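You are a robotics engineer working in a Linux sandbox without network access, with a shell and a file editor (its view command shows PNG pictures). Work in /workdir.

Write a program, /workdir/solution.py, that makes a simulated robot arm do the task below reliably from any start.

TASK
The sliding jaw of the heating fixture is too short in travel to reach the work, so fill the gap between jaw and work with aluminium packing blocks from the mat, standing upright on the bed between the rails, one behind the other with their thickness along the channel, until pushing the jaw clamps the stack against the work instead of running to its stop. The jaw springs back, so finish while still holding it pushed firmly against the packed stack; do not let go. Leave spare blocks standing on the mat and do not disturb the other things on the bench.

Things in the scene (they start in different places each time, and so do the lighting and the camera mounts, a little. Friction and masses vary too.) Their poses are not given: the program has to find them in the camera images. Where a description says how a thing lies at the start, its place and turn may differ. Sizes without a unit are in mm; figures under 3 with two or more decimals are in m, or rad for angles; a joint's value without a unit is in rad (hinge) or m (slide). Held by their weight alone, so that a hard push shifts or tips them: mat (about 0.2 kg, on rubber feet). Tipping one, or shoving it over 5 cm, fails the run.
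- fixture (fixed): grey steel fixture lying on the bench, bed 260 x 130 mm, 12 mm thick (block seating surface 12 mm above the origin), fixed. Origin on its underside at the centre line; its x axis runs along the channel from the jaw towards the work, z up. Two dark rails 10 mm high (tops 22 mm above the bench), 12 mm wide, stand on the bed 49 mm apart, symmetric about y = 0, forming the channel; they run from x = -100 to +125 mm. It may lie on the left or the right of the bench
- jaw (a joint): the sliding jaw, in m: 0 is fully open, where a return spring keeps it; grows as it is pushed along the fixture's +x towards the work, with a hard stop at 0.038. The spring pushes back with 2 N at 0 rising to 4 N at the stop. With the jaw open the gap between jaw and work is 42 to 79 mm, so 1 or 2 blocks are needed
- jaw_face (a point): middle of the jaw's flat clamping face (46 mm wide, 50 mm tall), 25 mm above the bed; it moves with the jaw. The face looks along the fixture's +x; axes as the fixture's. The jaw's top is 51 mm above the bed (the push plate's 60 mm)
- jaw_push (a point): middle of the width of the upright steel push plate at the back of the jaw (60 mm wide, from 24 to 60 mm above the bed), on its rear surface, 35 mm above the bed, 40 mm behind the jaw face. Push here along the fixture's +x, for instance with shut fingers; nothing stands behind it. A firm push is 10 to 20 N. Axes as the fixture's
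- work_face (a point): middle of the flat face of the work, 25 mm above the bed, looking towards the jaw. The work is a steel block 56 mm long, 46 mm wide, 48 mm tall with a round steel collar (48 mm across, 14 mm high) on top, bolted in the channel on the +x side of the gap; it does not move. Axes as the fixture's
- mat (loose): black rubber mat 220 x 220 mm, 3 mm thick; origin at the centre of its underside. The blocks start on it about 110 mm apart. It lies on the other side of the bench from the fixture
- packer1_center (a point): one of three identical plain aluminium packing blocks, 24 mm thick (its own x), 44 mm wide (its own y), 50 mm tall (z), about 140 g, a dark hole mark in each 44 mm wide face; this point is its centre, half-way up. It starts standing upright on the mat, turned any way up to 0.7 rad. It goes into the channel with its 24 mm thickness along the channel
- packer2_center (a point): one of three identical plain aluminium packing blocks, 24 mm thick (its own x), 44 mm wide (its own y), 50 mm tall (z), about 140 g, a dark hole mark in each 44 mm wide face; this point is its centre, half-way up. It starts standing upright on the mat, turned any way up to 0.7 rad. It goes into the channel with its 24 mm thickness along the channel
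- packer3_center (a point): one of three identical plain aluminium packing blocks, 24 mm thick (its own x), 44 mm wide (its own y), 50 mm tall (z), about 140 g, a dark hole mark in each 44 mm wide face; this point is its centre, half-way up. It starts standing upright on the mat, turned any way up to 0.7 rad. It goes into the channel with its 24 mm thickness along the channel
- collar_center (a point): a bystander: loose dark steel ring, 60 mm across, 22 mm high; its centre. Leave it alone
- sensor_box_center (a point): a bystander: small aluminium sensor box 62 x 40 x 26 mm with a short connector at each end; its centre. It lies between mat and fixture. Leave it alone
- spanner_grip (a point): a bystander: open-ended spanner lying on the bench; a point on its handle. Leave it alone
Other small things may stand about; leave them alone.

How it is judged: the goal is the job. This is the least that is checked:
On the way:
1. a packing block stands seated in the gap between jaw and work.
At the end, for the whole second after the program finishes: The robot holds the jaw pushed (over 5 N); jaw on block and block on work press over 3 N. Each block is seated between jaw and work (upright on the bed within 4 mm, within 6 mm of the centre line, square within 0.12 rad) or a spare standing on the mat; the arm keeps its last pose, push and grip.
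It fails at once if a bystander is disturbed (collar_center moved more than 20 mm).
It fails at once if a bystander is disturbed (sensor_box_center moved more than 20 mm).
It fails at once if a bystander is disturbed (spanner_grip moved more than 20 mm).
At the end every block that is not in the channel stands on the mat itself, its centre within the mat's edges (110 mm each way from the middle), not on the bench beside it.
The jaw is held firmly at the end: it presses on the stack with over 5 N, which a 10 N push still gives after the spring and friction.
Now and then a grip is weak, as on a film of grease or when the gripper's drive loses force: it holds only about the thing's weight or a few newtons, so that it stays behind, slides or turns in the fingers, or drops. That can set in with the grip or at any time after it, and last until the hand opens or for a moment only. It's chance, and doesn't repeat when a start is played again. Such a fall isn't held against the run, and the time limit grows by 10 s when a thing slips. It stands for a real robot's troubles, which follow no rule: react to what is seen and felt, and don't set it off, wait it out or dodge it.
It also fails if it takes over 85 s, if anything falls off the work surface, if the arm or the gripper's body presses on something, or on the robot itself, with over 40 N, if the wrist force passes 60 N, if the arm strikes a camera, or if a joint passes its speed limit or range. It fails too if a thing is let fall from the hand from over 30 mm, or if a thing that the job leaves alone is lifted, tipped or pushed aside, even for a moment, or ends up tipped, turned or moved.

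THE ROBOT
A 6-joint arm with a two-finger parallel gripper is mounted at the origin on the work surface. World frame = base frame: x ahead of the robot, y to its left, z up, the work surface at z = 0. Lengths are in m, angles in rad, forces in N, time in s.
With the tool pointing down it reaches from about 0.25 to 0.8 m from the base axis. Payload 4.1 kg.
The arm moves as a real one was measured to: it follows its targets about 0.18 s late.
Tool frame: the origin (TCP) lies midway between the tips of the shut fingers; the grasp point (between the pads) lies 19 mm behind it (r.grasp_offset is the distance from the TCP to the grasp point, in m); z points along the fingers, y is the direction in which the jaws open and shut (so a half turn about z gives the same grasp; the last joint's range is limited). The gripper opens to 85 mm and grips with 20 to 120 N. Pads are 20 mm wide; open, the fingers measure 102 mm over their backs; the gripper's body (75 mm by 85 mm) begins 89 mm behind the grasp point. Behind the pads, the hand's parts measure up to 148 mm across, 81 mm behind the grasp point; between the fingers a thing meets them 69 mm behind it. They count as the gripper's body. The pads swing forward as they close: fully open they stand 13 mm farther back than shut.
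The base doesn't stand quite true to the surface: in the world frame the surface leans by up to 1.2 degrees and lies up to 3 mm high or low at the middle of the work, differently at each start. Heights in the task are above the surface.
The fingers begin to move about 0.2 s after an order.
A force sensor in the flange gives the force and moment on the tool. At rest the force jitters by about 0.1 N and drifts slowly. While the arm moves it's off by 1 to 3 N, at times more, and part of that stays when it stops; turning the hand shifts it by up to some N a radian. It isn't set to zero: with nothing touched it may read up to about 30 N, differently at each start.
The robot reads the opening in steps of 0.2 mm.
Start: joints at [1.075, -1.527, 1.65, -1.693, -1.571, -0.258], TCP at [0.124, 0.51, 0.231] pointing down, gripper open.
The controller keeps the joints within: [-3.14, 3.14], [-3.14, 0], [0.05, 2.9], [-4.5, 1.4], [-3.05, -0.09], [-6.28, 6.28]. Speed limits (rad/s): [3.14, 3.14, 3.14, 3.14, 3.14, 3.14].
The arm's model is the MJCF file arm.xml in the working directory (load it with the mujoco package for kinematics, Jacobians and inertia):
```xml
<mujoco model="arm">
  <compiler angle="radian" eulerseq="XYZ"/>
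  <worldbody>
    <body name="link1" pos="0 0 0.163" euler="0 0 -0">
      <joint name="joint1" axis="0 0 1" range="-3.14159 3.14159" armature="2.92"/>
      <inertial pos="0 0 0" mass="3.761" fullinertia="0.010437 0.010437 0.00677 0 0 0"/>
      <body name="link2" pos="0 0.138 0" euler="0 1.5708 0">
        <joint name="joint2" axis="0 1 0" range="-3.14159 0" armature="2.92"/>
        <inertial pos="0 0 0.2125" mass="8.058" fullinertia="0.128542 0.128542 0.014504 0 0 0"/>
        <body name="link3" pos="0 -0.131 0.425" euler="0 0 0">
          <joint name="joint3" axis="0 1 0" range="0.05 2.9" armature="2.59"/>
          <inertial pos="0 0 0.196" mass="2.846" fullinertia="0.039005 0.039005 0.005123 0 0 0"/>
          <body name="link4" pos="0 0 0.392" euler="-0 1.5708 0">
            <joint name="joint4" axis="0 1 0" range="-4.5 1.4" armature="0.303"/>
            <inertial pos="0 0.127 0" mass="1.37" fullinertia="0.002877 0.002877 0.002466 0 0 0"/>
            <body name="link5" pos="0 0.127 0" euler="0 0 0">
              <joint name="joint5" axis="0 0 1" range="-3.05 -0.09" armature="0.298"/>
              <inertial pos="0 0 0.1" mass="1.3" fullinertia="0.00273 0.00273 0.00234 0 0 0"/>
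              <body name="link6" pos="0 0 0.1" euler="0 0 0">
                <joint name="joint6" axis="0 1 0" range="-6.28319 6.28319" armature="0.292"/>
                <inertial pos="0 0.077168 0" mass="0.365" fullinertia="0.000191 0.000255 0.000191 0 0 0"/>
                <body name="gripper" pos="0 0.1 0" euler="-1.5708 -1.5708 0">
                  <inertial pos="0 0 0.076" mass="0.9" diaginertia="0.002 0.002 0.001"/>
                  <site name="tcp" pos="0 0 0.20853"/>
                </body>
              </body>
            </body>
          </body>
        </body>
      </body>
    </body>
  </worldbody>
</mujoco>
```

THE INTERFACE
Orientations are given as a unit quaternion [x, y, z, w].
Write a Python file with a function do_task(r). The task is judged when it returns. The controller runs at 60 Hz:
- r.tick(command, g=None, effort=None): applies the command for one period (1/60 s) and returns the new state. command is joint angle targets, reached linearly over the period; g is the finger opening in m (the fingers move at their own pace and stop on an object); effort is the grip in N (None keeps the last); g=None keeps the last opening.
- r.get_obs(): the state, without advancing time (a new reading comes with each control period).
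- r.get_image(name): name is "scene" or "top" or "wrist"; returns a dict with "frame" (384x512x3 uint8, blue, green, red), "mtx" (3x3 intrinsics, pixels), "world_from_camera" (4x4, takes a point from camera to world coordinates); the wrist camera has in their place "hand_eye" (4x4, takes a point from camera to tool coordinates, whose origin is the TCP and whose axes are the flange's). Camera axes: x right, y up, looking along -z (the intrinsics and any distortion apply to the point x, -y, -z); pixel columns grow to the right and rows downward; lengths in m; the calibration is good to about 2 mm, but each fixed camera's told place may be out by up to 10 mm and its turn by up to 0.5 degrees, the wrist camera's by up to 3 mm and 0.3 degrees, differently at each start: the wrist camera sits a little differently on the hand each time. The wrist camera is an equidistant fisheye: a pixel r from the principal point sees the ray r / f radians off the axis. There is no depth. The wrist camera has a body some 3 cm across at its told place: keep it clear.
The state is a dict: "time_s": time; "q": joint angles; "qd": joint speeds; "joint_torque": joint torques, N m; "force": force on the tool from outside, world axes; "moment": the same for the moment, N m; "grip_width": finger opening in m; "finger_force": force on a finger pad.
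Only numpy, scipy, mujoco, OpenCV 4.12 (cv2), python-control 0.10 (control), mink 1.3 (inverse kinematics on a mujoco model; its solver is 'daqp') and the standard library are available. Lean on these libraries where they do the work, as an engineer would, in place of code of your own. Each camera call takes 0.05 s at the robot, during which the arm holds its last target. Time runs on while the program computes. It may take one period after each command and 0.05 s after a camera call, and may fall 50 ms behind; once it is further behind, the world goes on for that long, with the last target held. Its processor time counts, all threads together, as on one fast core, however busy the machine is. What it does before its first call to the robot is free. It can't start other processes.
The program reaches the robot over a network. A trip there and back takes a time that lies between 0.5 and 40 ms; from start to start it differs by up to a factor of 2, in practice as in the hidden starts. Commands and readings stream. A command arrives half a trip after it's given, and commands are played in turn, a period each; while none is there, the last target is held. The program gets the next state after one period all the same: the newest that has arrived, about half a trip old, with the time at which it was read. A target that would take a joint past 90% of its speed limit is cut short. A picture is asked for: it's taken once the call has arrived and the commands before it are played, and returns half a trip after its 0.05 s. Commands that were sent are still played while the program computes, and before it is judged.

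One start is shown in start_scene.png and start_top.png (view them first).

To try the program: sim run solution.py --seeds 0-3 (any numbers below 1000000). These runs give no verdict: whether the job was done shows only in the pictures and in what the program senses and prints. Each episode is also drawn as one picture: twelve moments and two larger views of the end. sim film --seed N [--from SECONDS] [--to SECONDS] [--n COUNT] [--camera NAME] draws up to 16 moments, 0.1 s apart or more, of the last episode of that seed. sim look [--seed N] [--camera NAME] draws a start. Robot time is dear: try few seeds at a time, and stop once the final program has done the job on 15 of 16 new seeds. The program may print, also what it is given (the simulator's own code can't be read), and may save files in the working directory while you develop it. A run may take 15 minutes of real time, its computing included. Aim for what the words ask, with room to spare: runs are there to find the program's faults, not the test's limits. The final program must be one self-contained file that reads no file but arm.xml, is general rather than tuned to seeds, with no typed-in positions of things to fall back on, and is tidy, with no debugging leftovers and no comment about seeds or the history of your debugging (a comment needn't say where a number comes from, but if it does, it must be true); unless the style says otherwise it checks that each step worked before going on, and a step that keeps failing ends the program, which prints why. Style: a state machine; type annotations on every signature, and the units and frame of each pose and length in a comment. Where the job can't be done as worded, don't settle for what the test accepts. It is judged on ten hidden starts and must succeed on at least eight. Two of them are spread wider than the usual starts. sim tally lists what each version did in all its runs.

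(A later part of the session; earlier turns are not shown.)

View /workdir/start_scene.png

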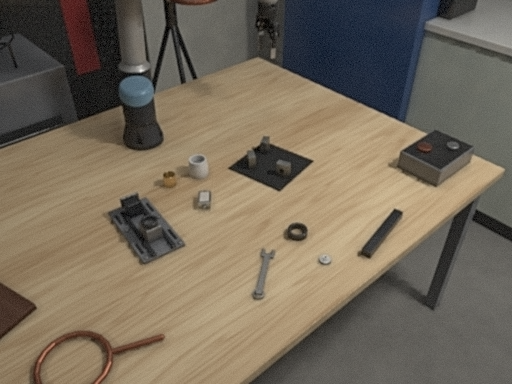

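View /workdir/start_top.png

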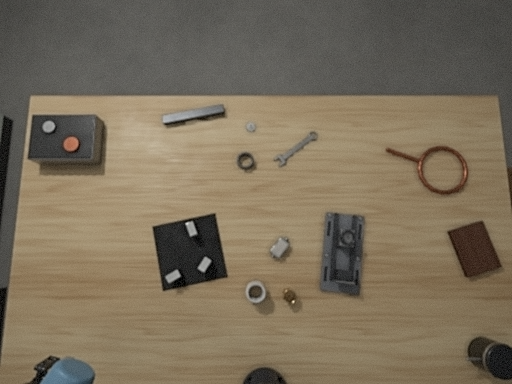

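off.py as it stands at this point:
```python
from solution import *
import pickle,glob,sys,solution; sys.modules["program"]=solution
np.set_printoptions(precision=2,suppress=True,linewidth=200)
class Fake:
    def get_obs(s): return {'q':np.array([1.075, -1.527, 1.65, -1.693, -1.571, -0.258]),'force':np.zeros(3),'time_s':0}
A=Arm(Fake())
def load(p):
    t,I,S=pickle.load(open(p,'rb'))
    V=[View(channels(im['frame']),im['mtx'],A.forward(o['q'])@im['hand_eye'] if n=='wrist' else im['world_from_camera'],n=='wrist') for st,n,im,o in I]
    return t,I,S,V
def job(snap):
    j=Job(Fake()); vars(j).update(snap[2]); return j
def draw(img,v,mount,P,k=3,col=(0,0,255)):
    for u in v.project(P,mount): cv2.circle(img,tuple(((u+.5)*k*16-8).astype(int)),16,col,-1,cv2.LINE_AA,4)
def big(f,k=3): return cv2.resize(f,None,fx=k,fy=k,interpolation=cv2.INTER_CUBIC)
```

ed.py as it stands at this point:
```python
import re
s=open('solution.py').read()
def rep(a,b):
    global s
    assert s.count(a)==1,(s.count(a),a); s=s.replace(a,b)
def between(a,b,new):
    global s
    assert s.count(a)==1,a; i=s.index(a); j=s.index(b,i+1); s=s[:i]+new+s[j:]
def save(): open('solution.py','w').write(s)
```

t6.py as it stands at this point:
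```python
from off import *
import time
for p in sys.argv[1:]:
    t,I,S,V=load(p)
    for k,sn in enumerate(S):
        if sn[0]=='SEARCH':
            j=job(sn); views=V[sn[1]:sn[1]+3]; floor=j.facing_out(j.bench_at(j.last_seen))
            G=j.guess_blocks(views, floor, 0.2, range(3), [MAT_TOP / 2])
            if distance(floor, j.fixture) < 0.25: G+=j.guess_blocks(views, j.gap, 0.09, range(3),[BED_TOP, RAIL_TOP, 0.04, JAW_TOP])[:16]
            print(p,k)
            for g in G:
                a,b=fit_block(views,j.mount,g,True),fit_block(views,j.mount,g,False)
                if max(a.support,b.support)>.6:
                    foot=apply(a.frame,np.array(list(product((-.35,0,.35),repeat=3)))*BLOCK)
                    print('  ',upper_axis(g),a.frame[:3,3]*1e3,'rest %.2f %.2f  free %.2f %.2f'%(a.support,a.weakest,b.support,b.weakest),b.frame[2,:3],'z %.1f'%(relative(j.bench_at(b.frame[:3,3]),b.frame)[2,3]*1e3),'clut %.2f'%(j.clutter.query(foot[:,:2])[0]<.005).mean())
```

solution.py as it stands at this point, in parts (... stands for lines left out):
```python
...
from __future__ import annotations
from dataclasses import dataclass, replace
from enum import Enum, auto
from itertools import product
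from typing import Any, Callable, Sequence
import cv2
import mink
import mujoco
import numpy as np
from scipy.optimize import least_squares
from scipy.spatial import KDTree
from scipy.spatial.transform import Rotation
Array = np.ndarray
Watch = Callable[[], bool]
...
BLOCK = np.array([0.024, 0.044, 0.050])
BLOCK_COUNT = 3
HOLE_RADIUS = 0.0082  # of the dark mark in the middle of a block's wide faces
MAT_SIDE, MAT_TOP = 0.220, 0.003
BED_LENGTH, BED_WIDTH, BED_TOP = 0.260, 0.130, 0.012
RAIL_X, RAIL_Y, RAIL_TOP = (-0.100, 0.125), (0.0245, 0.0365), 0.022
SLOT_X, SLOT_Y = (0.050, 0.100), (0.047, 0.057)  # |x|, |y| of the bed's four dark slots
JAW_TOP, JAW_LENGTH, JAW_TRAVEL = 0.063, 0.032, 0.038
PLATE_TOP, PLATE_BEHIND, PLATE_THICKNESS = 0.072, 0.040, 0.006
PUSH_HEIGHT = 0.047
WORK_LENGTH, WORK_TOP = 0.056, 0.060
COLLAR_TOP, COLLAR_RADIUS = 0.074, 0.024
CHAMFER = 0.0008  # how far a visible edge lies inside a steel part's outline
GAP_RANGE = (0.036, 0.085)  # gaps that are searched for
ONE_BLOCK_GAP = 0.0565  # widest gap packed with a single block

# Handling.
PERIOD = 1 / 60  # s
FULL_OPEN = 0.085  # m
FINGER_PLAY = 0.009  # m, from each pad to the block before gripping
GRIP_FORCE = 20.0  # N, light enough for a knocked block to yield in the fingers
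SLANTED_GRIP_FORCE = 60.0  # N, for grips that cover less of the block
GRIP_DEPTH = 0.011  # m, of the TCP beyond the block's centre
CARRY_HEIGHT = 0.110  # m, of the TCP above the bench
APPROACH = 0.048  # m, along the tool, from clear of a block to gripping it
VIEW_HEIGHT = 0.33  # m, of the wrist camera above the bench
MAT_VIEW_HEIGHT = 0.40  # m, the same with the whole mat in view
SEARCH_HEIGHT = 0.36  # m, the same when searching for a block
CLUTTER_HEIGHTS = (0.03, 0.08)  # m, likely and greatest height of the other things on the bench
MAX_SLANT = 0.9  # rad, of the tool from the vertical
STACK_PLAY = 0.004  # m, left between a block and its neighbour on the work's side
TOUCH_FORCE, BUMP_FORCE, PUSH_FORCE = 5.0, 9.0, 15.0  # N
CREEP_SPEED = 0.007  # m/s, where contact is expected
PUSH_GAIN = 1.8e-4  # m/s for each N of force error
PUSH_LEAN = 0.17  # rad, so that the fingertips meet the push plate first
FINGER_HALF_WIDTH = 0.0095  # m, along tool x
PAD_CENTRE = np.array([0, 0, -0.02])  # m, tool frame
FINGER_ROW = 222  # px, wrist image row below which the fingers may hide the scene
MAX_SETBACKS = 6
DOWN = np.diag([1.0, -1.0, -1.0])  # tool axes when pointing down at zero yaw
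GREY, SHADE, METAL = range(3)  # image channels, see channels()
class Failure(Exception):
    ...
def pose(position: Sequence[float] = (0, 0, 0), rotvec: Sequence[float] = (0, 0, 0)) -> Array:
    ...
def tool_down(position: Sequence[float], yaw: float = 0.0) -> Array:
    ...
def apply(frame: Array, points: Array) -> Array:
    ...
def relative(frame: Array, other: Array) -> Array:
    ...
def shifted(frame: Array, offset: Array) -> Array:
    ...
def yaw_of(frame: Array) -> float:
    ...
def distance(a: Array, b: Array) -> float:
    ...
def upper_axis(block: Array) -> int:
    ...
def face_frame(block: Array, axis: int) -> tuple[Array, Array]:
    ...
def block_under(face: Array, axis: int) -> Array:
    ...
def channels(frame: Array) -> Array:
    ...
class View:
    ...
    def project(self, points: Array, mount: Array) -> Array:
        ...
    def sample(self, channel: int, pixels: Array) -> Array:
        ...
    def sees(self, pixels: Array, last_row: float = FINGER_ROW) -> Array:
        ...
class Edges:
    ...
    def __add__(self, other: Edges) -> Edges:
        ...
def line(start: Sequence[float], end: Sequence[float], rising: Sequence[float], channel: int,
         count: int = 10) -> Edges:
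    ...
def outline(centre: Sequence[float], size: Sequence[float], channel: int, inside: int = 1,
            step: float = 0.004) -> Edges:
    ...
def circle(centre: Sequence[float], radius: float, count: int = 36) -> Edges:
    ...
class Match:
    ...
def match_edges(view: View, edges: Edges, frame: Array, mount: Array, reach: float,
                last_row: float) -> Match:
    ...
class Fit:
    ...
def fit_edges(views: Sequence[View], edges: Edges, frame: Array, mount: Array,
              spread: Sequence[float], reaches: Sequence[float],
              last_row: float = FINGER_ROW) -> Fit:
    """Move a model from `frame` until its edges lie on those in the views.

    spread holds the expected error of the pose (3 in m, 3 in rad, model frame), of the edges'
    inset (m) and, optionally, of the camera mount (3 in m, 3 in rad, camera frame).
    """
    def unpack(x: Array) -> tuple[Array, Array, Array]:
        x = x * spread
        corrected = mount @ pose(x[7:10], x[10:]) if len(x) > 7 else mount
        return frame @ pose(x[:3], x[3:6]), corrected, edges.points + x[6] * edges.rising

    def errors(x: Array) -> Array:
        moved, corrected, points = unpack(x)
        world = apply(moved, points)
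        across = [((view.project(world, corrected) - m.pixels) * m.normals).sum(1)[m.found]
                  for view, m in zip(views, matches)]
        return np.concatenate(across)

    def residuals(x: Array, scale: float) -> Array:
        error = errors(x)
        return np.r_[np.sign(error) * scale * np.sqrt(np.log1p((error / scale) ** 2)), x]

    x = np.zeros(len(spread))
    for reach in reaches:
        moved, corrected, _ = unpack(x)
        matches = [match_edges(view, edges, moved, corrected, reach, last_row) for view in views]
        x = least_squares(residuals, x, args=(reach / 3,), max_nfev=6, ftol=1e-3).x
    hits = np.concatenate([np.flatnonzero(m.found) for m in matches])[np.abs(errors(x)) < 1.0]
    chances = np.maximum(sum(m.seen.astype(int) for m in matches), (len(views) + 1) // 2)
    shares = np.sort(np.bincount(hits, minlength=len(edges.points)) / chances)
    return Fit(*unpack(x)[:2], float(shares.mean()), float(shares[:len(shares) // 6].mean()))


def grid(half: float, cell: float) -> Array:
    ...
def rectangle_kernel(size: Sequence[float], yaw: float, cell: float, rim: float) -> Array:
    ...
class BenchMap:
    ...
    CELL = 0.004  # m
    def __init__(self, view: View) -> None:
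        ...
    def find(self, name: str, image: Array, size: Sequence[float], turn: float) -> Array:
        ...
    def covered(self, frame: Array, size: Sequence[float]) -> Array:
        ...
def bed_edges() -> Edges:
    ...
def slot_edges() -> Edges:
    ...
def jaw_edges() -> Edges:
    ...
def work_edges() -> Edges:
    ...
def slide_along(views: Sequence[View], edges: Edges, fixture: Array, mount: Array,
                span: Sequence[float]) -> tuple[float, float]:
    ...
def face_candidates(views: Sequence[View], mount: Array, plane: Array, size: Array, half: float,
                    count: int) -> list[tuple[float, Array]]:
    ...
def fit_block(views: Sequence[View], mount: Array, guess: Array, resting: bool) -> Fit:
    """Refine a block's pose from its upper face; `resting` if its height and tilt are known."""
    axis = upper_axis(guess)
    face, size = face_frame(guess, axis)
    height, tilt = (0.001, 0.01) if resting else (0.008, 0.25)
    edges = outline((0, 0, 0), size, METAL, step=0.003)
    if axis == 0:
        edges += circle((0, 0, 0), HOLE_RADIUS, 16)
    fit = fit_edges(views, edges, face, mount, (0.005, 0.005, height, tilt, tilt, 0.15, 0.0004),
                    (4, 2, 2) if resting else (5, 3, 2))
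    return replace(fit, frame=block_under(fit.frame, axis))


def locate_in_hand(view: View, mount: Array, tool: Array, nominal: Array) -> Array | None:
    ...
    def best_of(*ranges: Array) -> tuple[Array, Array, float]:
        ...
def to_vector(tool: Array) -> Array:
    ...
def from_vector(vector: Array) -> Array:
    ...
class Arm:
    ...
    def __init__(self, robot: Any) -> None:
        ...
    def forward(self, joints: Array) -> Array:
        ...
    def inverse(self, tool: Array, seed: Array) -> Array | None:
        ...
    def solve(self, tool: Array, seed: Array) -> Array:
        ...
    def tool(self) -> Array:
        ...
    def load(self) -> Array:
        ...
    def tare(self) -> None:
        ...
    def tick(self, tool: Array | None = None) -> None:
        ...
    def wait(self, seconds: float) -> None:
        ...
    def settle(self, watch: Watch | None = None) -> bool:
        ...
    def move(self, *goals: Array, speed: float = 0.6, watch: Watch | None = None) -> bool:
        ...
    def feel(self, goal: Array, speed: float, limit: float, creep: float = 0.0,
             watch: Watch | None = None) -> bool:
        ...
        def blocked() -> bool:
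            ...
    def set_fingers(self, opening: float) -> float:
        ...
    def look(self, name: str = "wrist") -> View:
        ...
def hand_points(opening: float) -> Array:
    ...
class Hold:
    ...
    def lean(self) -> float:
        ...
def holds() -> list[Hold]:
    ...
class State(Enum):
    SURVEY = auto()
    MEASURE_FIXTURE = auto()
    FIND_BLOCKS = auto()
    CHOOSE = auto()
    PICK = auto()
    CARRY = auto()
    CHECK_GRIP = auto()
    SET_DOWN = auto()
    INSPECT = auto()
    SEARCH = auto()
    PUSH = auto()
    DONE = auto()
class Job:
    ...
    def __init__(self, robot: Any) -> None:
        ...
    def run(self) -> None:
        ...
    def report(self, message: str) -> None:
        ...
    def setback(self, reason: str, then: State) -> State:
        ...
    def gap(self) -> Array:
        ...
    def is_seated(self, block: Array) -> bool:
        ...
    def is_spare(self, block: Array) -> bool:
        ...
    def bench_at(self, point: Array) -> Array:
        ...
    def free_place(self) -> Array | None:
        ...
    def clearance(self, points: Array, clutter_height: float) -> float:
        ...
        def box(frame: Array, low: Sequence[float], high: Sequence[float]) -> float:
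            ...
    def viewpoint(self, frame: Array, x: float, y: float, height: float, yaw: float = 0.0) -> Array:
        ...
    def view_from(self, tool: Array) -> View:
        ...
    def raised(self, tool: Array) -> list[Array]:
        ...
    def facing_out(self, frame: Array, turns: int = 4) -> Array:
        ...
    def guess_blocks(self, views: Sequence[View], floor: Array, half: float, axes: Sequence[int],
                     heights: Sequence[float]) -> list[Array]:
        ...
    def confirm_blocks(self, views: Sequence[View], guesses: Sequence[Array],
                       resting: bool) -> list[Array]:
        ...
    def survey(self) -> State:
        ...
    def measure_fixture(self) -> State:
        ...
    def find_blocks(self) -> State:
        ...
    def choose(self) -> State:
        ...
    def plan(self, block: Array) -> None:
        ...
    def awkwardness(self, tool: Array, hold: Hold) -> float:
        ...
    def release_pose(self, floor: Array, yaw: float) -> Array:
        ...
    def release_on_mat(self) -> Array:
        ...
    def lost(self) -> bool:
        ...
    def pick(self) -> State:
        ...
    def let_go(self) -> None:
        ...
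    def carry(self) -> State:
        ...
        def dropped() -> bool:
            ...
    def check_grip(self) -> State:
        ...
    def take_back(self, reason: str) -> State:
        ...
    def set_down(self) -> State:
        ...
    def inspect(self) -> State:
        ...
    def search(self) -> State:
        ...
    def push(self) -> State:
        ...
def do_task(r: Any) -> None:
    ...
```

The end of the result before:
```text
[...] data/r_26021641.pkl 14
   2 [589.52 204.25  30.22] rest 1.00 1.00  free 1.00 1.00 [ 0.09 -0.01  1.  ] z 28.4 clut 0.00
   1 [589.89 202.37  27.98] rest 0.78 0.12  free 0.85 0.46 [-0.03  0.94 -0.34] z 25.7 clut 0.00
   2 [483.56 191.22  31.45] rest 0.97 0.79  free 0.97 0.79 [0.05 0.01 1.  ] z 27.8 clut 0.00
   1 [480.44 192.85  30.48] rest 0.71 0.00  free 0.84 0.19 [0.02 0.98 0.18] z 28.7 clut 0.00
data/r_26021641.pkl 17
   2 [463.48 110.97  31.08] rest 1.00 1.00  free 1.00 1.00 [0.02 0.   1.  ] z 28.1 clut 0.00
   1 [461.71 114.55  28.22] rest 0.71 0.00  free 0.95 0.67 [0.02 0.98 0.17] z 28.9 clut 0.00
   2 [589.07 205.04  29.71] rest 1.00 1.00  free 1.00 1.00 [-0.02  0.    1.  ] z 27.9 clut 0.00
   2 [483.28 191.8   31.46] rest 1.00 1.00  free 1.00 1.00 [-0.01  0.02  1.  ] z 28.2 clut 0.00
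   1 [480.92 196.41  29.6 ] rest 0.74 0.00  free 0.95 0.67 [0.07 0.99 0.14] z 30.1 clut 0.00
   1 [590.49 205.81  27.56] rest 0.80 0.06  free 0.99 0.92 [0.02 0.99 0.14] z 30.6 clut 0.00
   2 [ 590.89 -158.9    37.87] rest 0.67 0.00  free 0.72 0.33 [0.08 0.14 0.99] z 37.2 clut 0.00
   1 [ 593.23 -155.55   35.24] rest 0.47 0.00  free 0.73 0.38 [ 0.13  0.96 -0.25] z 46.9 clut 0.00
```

```bash
cd /workdir; cat > t7.py <<'E'
from off import *
rows=[]
for p,k,c in (('data/r_25924333.pkl',6,(.443,-.119)),('data/r_26024019.pkl',6,(.495,.209)),('data/r_26024019.pkl',9,(.495,.209)),('data/r_26021641.pkl',8,(.687,-.08))):
    t,I,S,V=load(p); sn=S[k]; j=job(sn); views=V[sn[1]:sn[1]+3]; floor=j.bench_at(np.r_[c,0])
    g=j.guess_blocks(views,floor,.02,[1],[0])[0]; f=fit_block(views,j.mount,g,True); face,size=face_frame(f.frame,1)
    r=[];r2=[]
    for i,v in enumerate(views):
        u=v.project(f.frame[:3,3],j.mount).astype(int); 
        for src,rr in ((I[sn[1]+i][2]['frame'],r),(cv2.cvtColor(np.clip(v.images[METAL]*150,0,255).astype('u1'),8),r2)):
            im=big(src,4); draw(im,v,j.mount,apply(face,outline((0,0,0),size,0).points),4); im=np.pad(im,((160,160),(160,160),(0,0)))
            rr.append(im[u[1]*4+15:u[1]*4+305,u[0]*4+15:u[0]*4+305])
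    rows.append(np.hstack(r+r2))
cv2.imwrite('m.png',np.vstack(rows))
E
python t7.py
```

View /workdir/m.png

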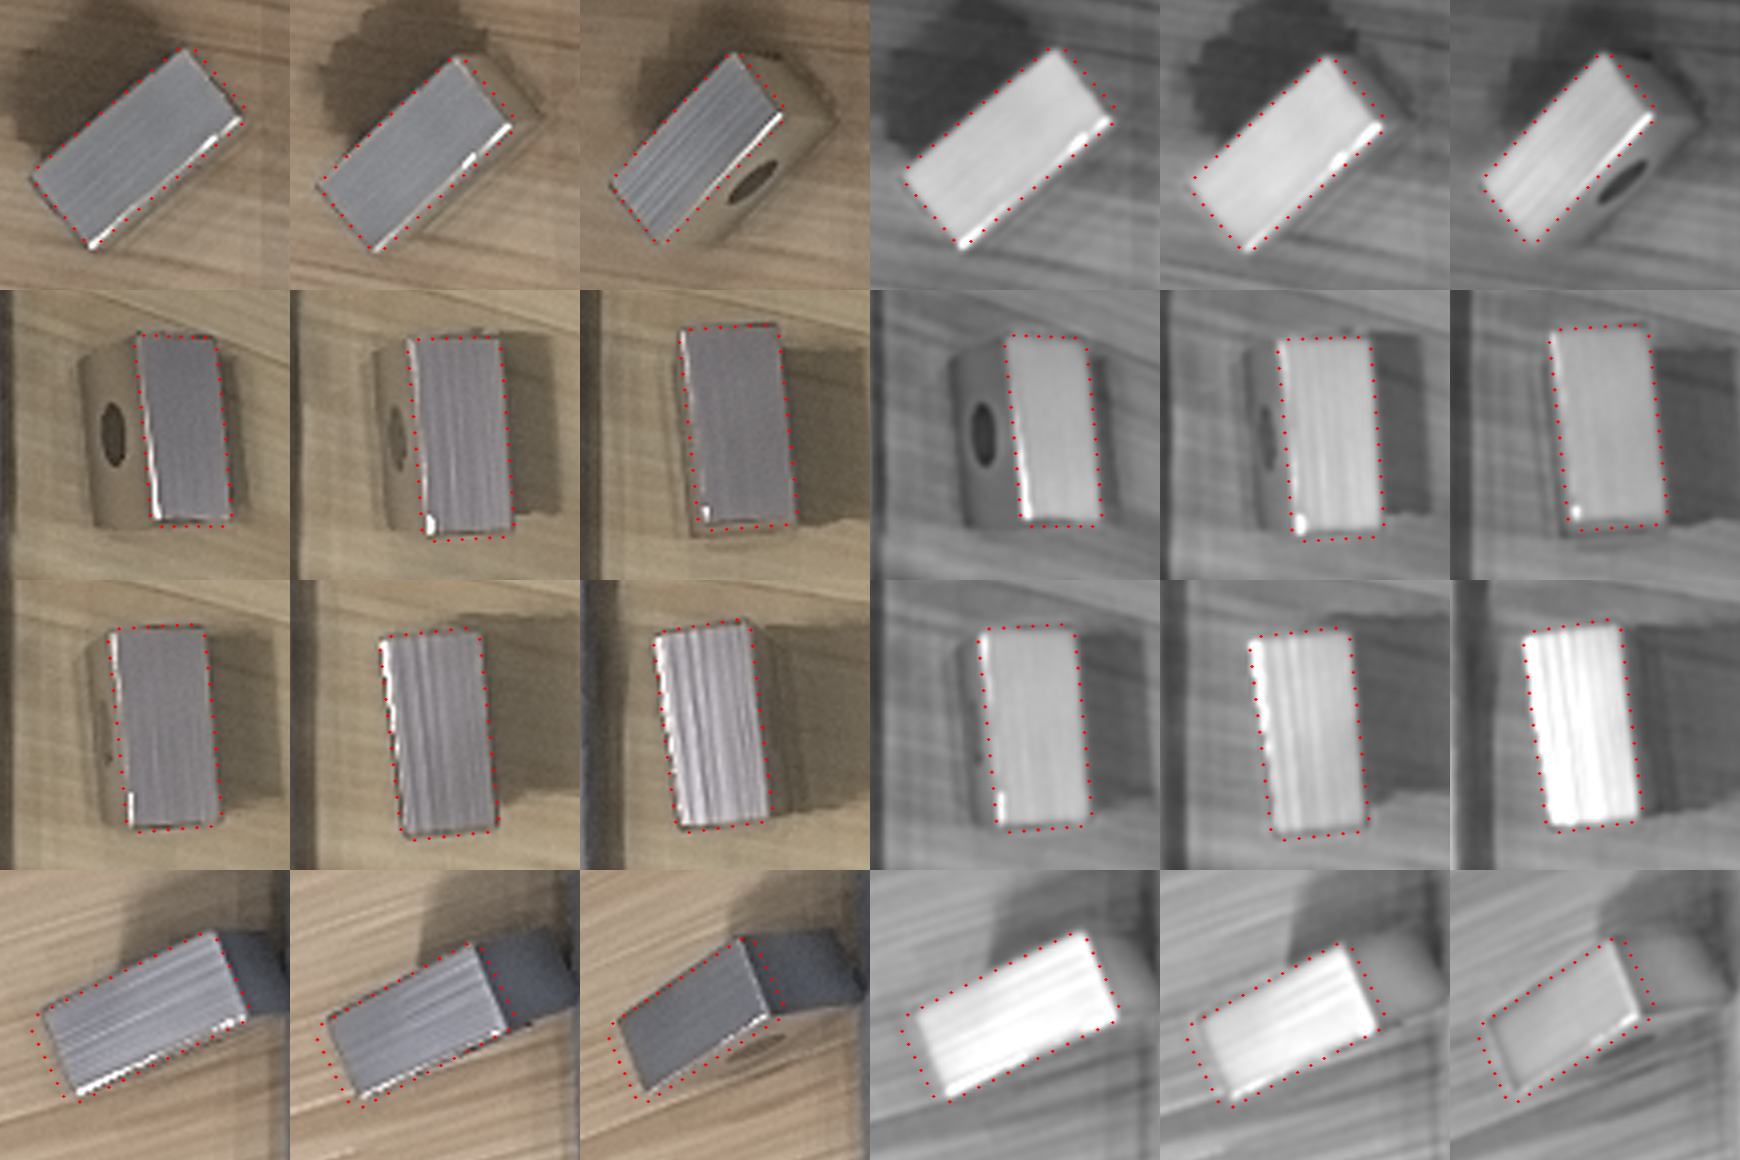

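```bash
cd /workdir; cat > p5.py <<'E'
from ed import *
rep("edges = outline((0, 0, 0), size, METAL, step=0.003)","edges = outline((0, 0, 0), size - 2 * CHAMFER, METAL, step=0.003)")
rep("np.abs(errors(x)) < 1.0]","np.abs(errors(x)) < 1.2]")
rep("CHAMFER = 0.0008  # how far a visible edge lies inside a steel part's outline","CHAMFER = 0.0007  # how far a visible edge lies inside a metal part's outline")
save()
E
python p5.py; python t6.py data/r_25912844.pkl data/r_25924333.pkl data/r_26024019.pkl data/r_26021641.pkl
```

```text
data/r_25912844.pkl 6
   0 [457.83 198.51  17.2 ] rest 0.41 0.00  free 0.68 0.00 [0.99 0.13 0.01] z 2.2 clut 0.00
   0 [408.63 -19.73  13.54] rest 1.00 1.00  free 1.00 1.00 [ 1.   -0.07 -0.01] z 14.0 clut 0.00
   2 [424.67   5.11  26.49] rest 0.32 0.00  free 0.77 0.00 [ 0.25 -0.02  0.97] z 1.8 clut 0.00
data/r_25912844.pkl 12
   2 [ 539.26 -210.29   25.23] rest 1.00 1.00  free 1.00 1.00 [-0.02  0.01  1.  ] z 29.3 clut 0.00
   2 [ 628.25 -138.21   27.27] rest 1.00 1.00  free 1.00 1.00 [-0.01  0.01  1.  ] z 29.2 clut 0.00
   0 [ 583.35 -104.58   14.51] rest 1.00 0.97  free 1.00 1.00 [ 1.  0. -0.] z 16.4 clut 0.00
   1 [ 631.15 -137.74   26.59] rest 0.77 0.00  free 0.88 0.58 [0.07 0.94 0.34] z 32.6 clut 0.00
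   1 [ 538.12 -213.16   21.57] rest 0.72 0.00  free 0.94 0.67 [-0.09  0.97 -0.22] z 29.8 clut 0.00
   0 [540.51  28.1   14.06] rest 0.48 0.00  free 0.64 0.00 [ 0.92 -0.36  0.12] z 15.5 clut 1.00
   2 [576.23 -91.03  25.71] rest 0.41 0.00  free 0.70 0.00 [ 0.56 -0.01  0.83] z 12.6 clut 0.00
data/r_25924333.pkl 6
   1 [ 443.04 -119.26   24.81] rest 0.90 0.42  free 0.97 0.83 [0.04 0.99 0.1 ] z 22.5 clut 0.00
   2 [ 442.56 -120.09   27.59] rest 0.78 0.24  free 0.89 0.48 [-0.1   0.18  0.98] z 22.0 clut 0.00
   0 [515.67 -16.05  12.73] rest 0.57 0.00  free 0.72 0.00 [ 0.98 -0.21  0.  ] z 10.8 clut 1.00
   2 [ 444.78 -123.38   38.74] rest 0.55 0.00  free 0.90 0.52 [-0.11  0.18  0.98] z 22.7 clut 0.00
   2 [ 447.07 -126.87   48.95] rest 0.55 0.24  free 0.91 0.57 [-0.11  0.18  0.98] z 23.1 clut 0.00
   1 [ 443.14 -121.05   34.6 ] rest 0.61 0.33  free 0.97 0.83 [0.03 0.99 0.1 ] z 22.8 clut 0.00
   1 [ 447.39 -126.13   45.81] rest 0.51 0.04  free 0.97 0.79 [0.04 0.99 0.11] z 23.0 clut 0.00
   2 [ 399.89 -232.77   67.98] rest 0.58 0.33  free 0.61 0.33 [-0.1  -0.17  0.98] z 69.0 clut 0.00
data/r_25924333.pkl 12
   2 [553.91 186.65  28.06] rest 1.00 1.00  free 1.00 1.00 [0.   0.01 1.  ] z 28.8 clut 0.00
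   1 [551.35 186.61  27.47] rest 0.76 0.00  free 0.81 0.38 [-0.05  0.92 -0.39] z 32.2 clut 0.00
   1 [485.47 344.36  23.  ] rest 0.92 0.67  free 1.00 1.00 [-0.02  0.99  0.12] z 23.5 clut 0.00
   2 [486.56 341.3   25.2 ] rest 0.88 0.33  free 0.92 0.62 [0.03 0.07 1.  ] z 23.9 clut 0.00
   2 [445.4  269.43  27.99] rest 1.00 1.00  free 1.00 1.00 [-0.02  0.01  1.  ] z 28.2 clut 0.00
   1 [441.76 269.5   27.56] rest 0.77 0.00  free 0.93 0.60 [-0.1   0.96 -0.27] z 31.2 clut 0.00
data/r_26024019.pkl 6
   1 [495.26 208.82  22.44] rest 0.85 0.25  free 0.94 0.67 [0.08 0.98 0.17] z 21.3 clut 0.00
   2 [495.04 210.32  24.54] rest 0.68 0.43  free 0.87 0.33 [-0.11  0.06  0.99] z 19.6 clut 0.00
   1 [494.49 211.32  32.05] rest 0.44 0.29  free 0.94 0.67 [0.08 0.98 0.17] z 21.6 clut 0.00
   2 [492.07 214.33  36.03] rest 0.46 0.14  free 0.87 0.38 [-0.11  0.06  0.99] z 19.9 clut 0.00
   1 [492.56 217.42  43.8 ] rest 0.33 0.00  free 0.94 0.67 [0.08 0.98 0.17] z 21.7 clut 0.00
   2 [488.62 221.66  47.12] rest 0.46 0.33  free 0.86 0.33 [-0.11  0.06  0.99] z 20.0 clut 0.00
data/r_26024019.pkl 9
   1 [496.56 208.9   22.35] rest 0.88 0.58  free 0.97 0.79 [ 0.07  0.98 -0.2 ] z 20.9 clut 0.00
   2 [497.52 209.6   24.24] rest 0.57 0.00  free 0.68 0.00 [0.1  0.05 0.99] z 18.5 clut 0.00
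   2 [478.31 313.34  27.5 ] rest 0.61 0.05  free 0.70 0.00 [ 0.26 -0.06  0.96] z 34.9 clut 0.00
   1 [480.1  316.61  23.26] rest 0.45 0.00  free 0.61 0.00 [0.15 0.99 0.06] z 36.5 clut 0.00
   2 [479.34 311.24  36.2 ] rest 0.56 0.00  free 0.70 0.05 [ 0.25 -0.05  0.97] z 35.2 clut 0.00
   1 [496.92 208.56  32.56] rest 0.41 0.33  free 0.97 0.83 [ 0.07  0.98 -0.2 ] z 21.1 clut 0.00
   2 [494.85 213.79  38.47] rest 0.47 0.14  free 0.72 0.00 [0.09 0.04 1.  ] z 18.6 clut 0.00
   2 [494.69 211.96  47.85] rest 0.41 0.10  free 0.63 0.29 [-0.34  0.01  0.94] z 25.1 clut 0.00
   1 [496.19 214.19  44.14] rest 0.51 0.12  free 0.96 0.75 [ 0.07  0.98 -0.2 ] z 21.3 clut 0.00
data/r_26024019.pkl 15
   2 [ 452.31 -266.6    30.78] rest 1.00 1.00  free 1.00 1.00 [-0.02 -0.04  1.  ] z 28.5 clut 0.00
   2 [ 471.77 -355.33   31.09] rest 1.00 1.00  free 1.00 1.00 [ 0.05 -0.01  1.  ] z 28.5 clut 0.00
   1 [ 449.11 -267.05   30.59] rest 0.76 0.00  free 0.73 0.33 [ 0.    0.91 -0.41] z 32.3 clut 0.00
   1 [ 474.36 -354.88   30.55] rest 0.80 0.00  free 0.88 0.50 [ 0.14  0.94 -0.32] z 31.1 clut 0.00
   2 [ 563.19 -310.74   29.4 ] rest 0.76 0.50  free 0.76 0.50 [-0.06  0.    1.  ] z 28.6 clut 0.00
   1 [ 567.08 -312.98   26.86] rest 0.59 0.00  free 0.76 0.50 [-0.07  0.96 -0.26] z 27.8 clut 0.00
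data/r_26021641.pkl 8
   2 [687.23 -82.3   25.96] rest 0.67 0.29  free 0.89 0.52 [-0.12 -0.08  0.99] z 14.9 clut 0.00
   1 [687.07 -79.1   22.96] rest 0.78 0.42  free 0.97 0.83 [-0.07  0.96  0.27] z 22.7 clut 0.00
   2 [687.54 -86.02  37.06] rest 0.67 0.29  free 0.89 0.57 [-0.11 -0.08  0.99] z 15.4 clut 0.00
   1 [687.26 -85.84  44.04] rest 0.62 0.33  free 0.97 0.79 [-0.07  0.96  0.27] z 23.4 clut 0.00
   1 [ 595.81 -159.94   62.61] rest 0.68 0.33  free 0.70 0.33 [-0.17  0.98  0.11] z 63.6 clut 0.00
   1 [686.91 -80.66  33.23] rest 0.58 0.04  free 0.97 0.79 [-0.07  0.96  0.27] z 23.0 clut 0.00
   2 [687.39 -90.78  46.06] rest 0.64 0.29  free 0.90 0.62 [-0.1  -0.08  0.99] z 16.1 clut 0.00
   2 [ 600.82 -167.37   88.54] rest 0.63 0.33  free 0.62 0.33 [0.01 0.07 1.  ] z 88.6 clut 0.00
   2 [ 593.41 -158.23   37.25] rest 0.68 0.00  free 0.61 0.00 [-0.08  0.01  1.  ] z 35.9 clut 0.00
   1 [ 594.9  -154.12   45.  ] rest 0.43 0.00  free 0.64 0.17 [-0.21  0.94 -0.29] z 45.3 clut 0.00
data/r_26021641.pkl 14
   2 [589.5  204.24  30.32] rest 1.00 1.00  free 1.00 1.00 [ 0.07 -0.    1.  ] z 28.5 clut 0.00
   1 [589.92 202.08  28.51] rest 0.81 0.21  free 0.88 0.33 [0.04 0.95 0.3 ] z 27.4 clut 0.00
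   2 [483.55 191.22  31.49] rest 0.99 0.93  free 0.99 0.93 [0.01 0.03 1.  ] z 28.0 clut 0.00
   1 [480.79 192.34  30.1 ] rest 0.72 0.00  free 0.90 0.44 [-0.04  0.98  0.18] z 28.8 clut 0.00
data/r_26021641.pkl 17
   2 [463.48 110.99  31.18] rest 1.00 1.00  free 1.00 1.00 [0.01 0.01 1.  ] z 28.3 clut 0.00
   1 [461.94 113.86  27.52] rest 0.78 0.33  free 0.94 0.67 [-0.    0.98  0.18] z 29.5 clut 0.00
   2 [589.03 204.96  29.81] rest 1.00 1.00  free 1.00 1.00 [0.   0.02 1.  ] z 28.0 clut 0.00
   2 [483.29 191.77  31.55] rest 1.00 1.00  free 1.00 1.00 [0.01 0.03 1.  ] z 28.4 clut 0.00
   1 [481.28 196.22  29.28] rest 0.72 0.00  free 1.00 1.00 [0.1  0.99 0.13] z 30.4 clut 0.00
   1 [590.42 205.91  27.56] rest 0.82 0.06  free 1.00 1.00 [0.04 0.99 0.14] z 30.9 clut 0.00
   2 [ 591.61 -158.16   37.44] rest 0.55 0.00  free 0.72 0.33 [0.12 0.12 0.99] z 36.5 clut 0.00
   1 [ 593.97 -156.83   34.52] rest 0.42 0.08  free 0.75 0.42 [ 0.16  0.96 -0.24] z 47.4 clut 0.00
```

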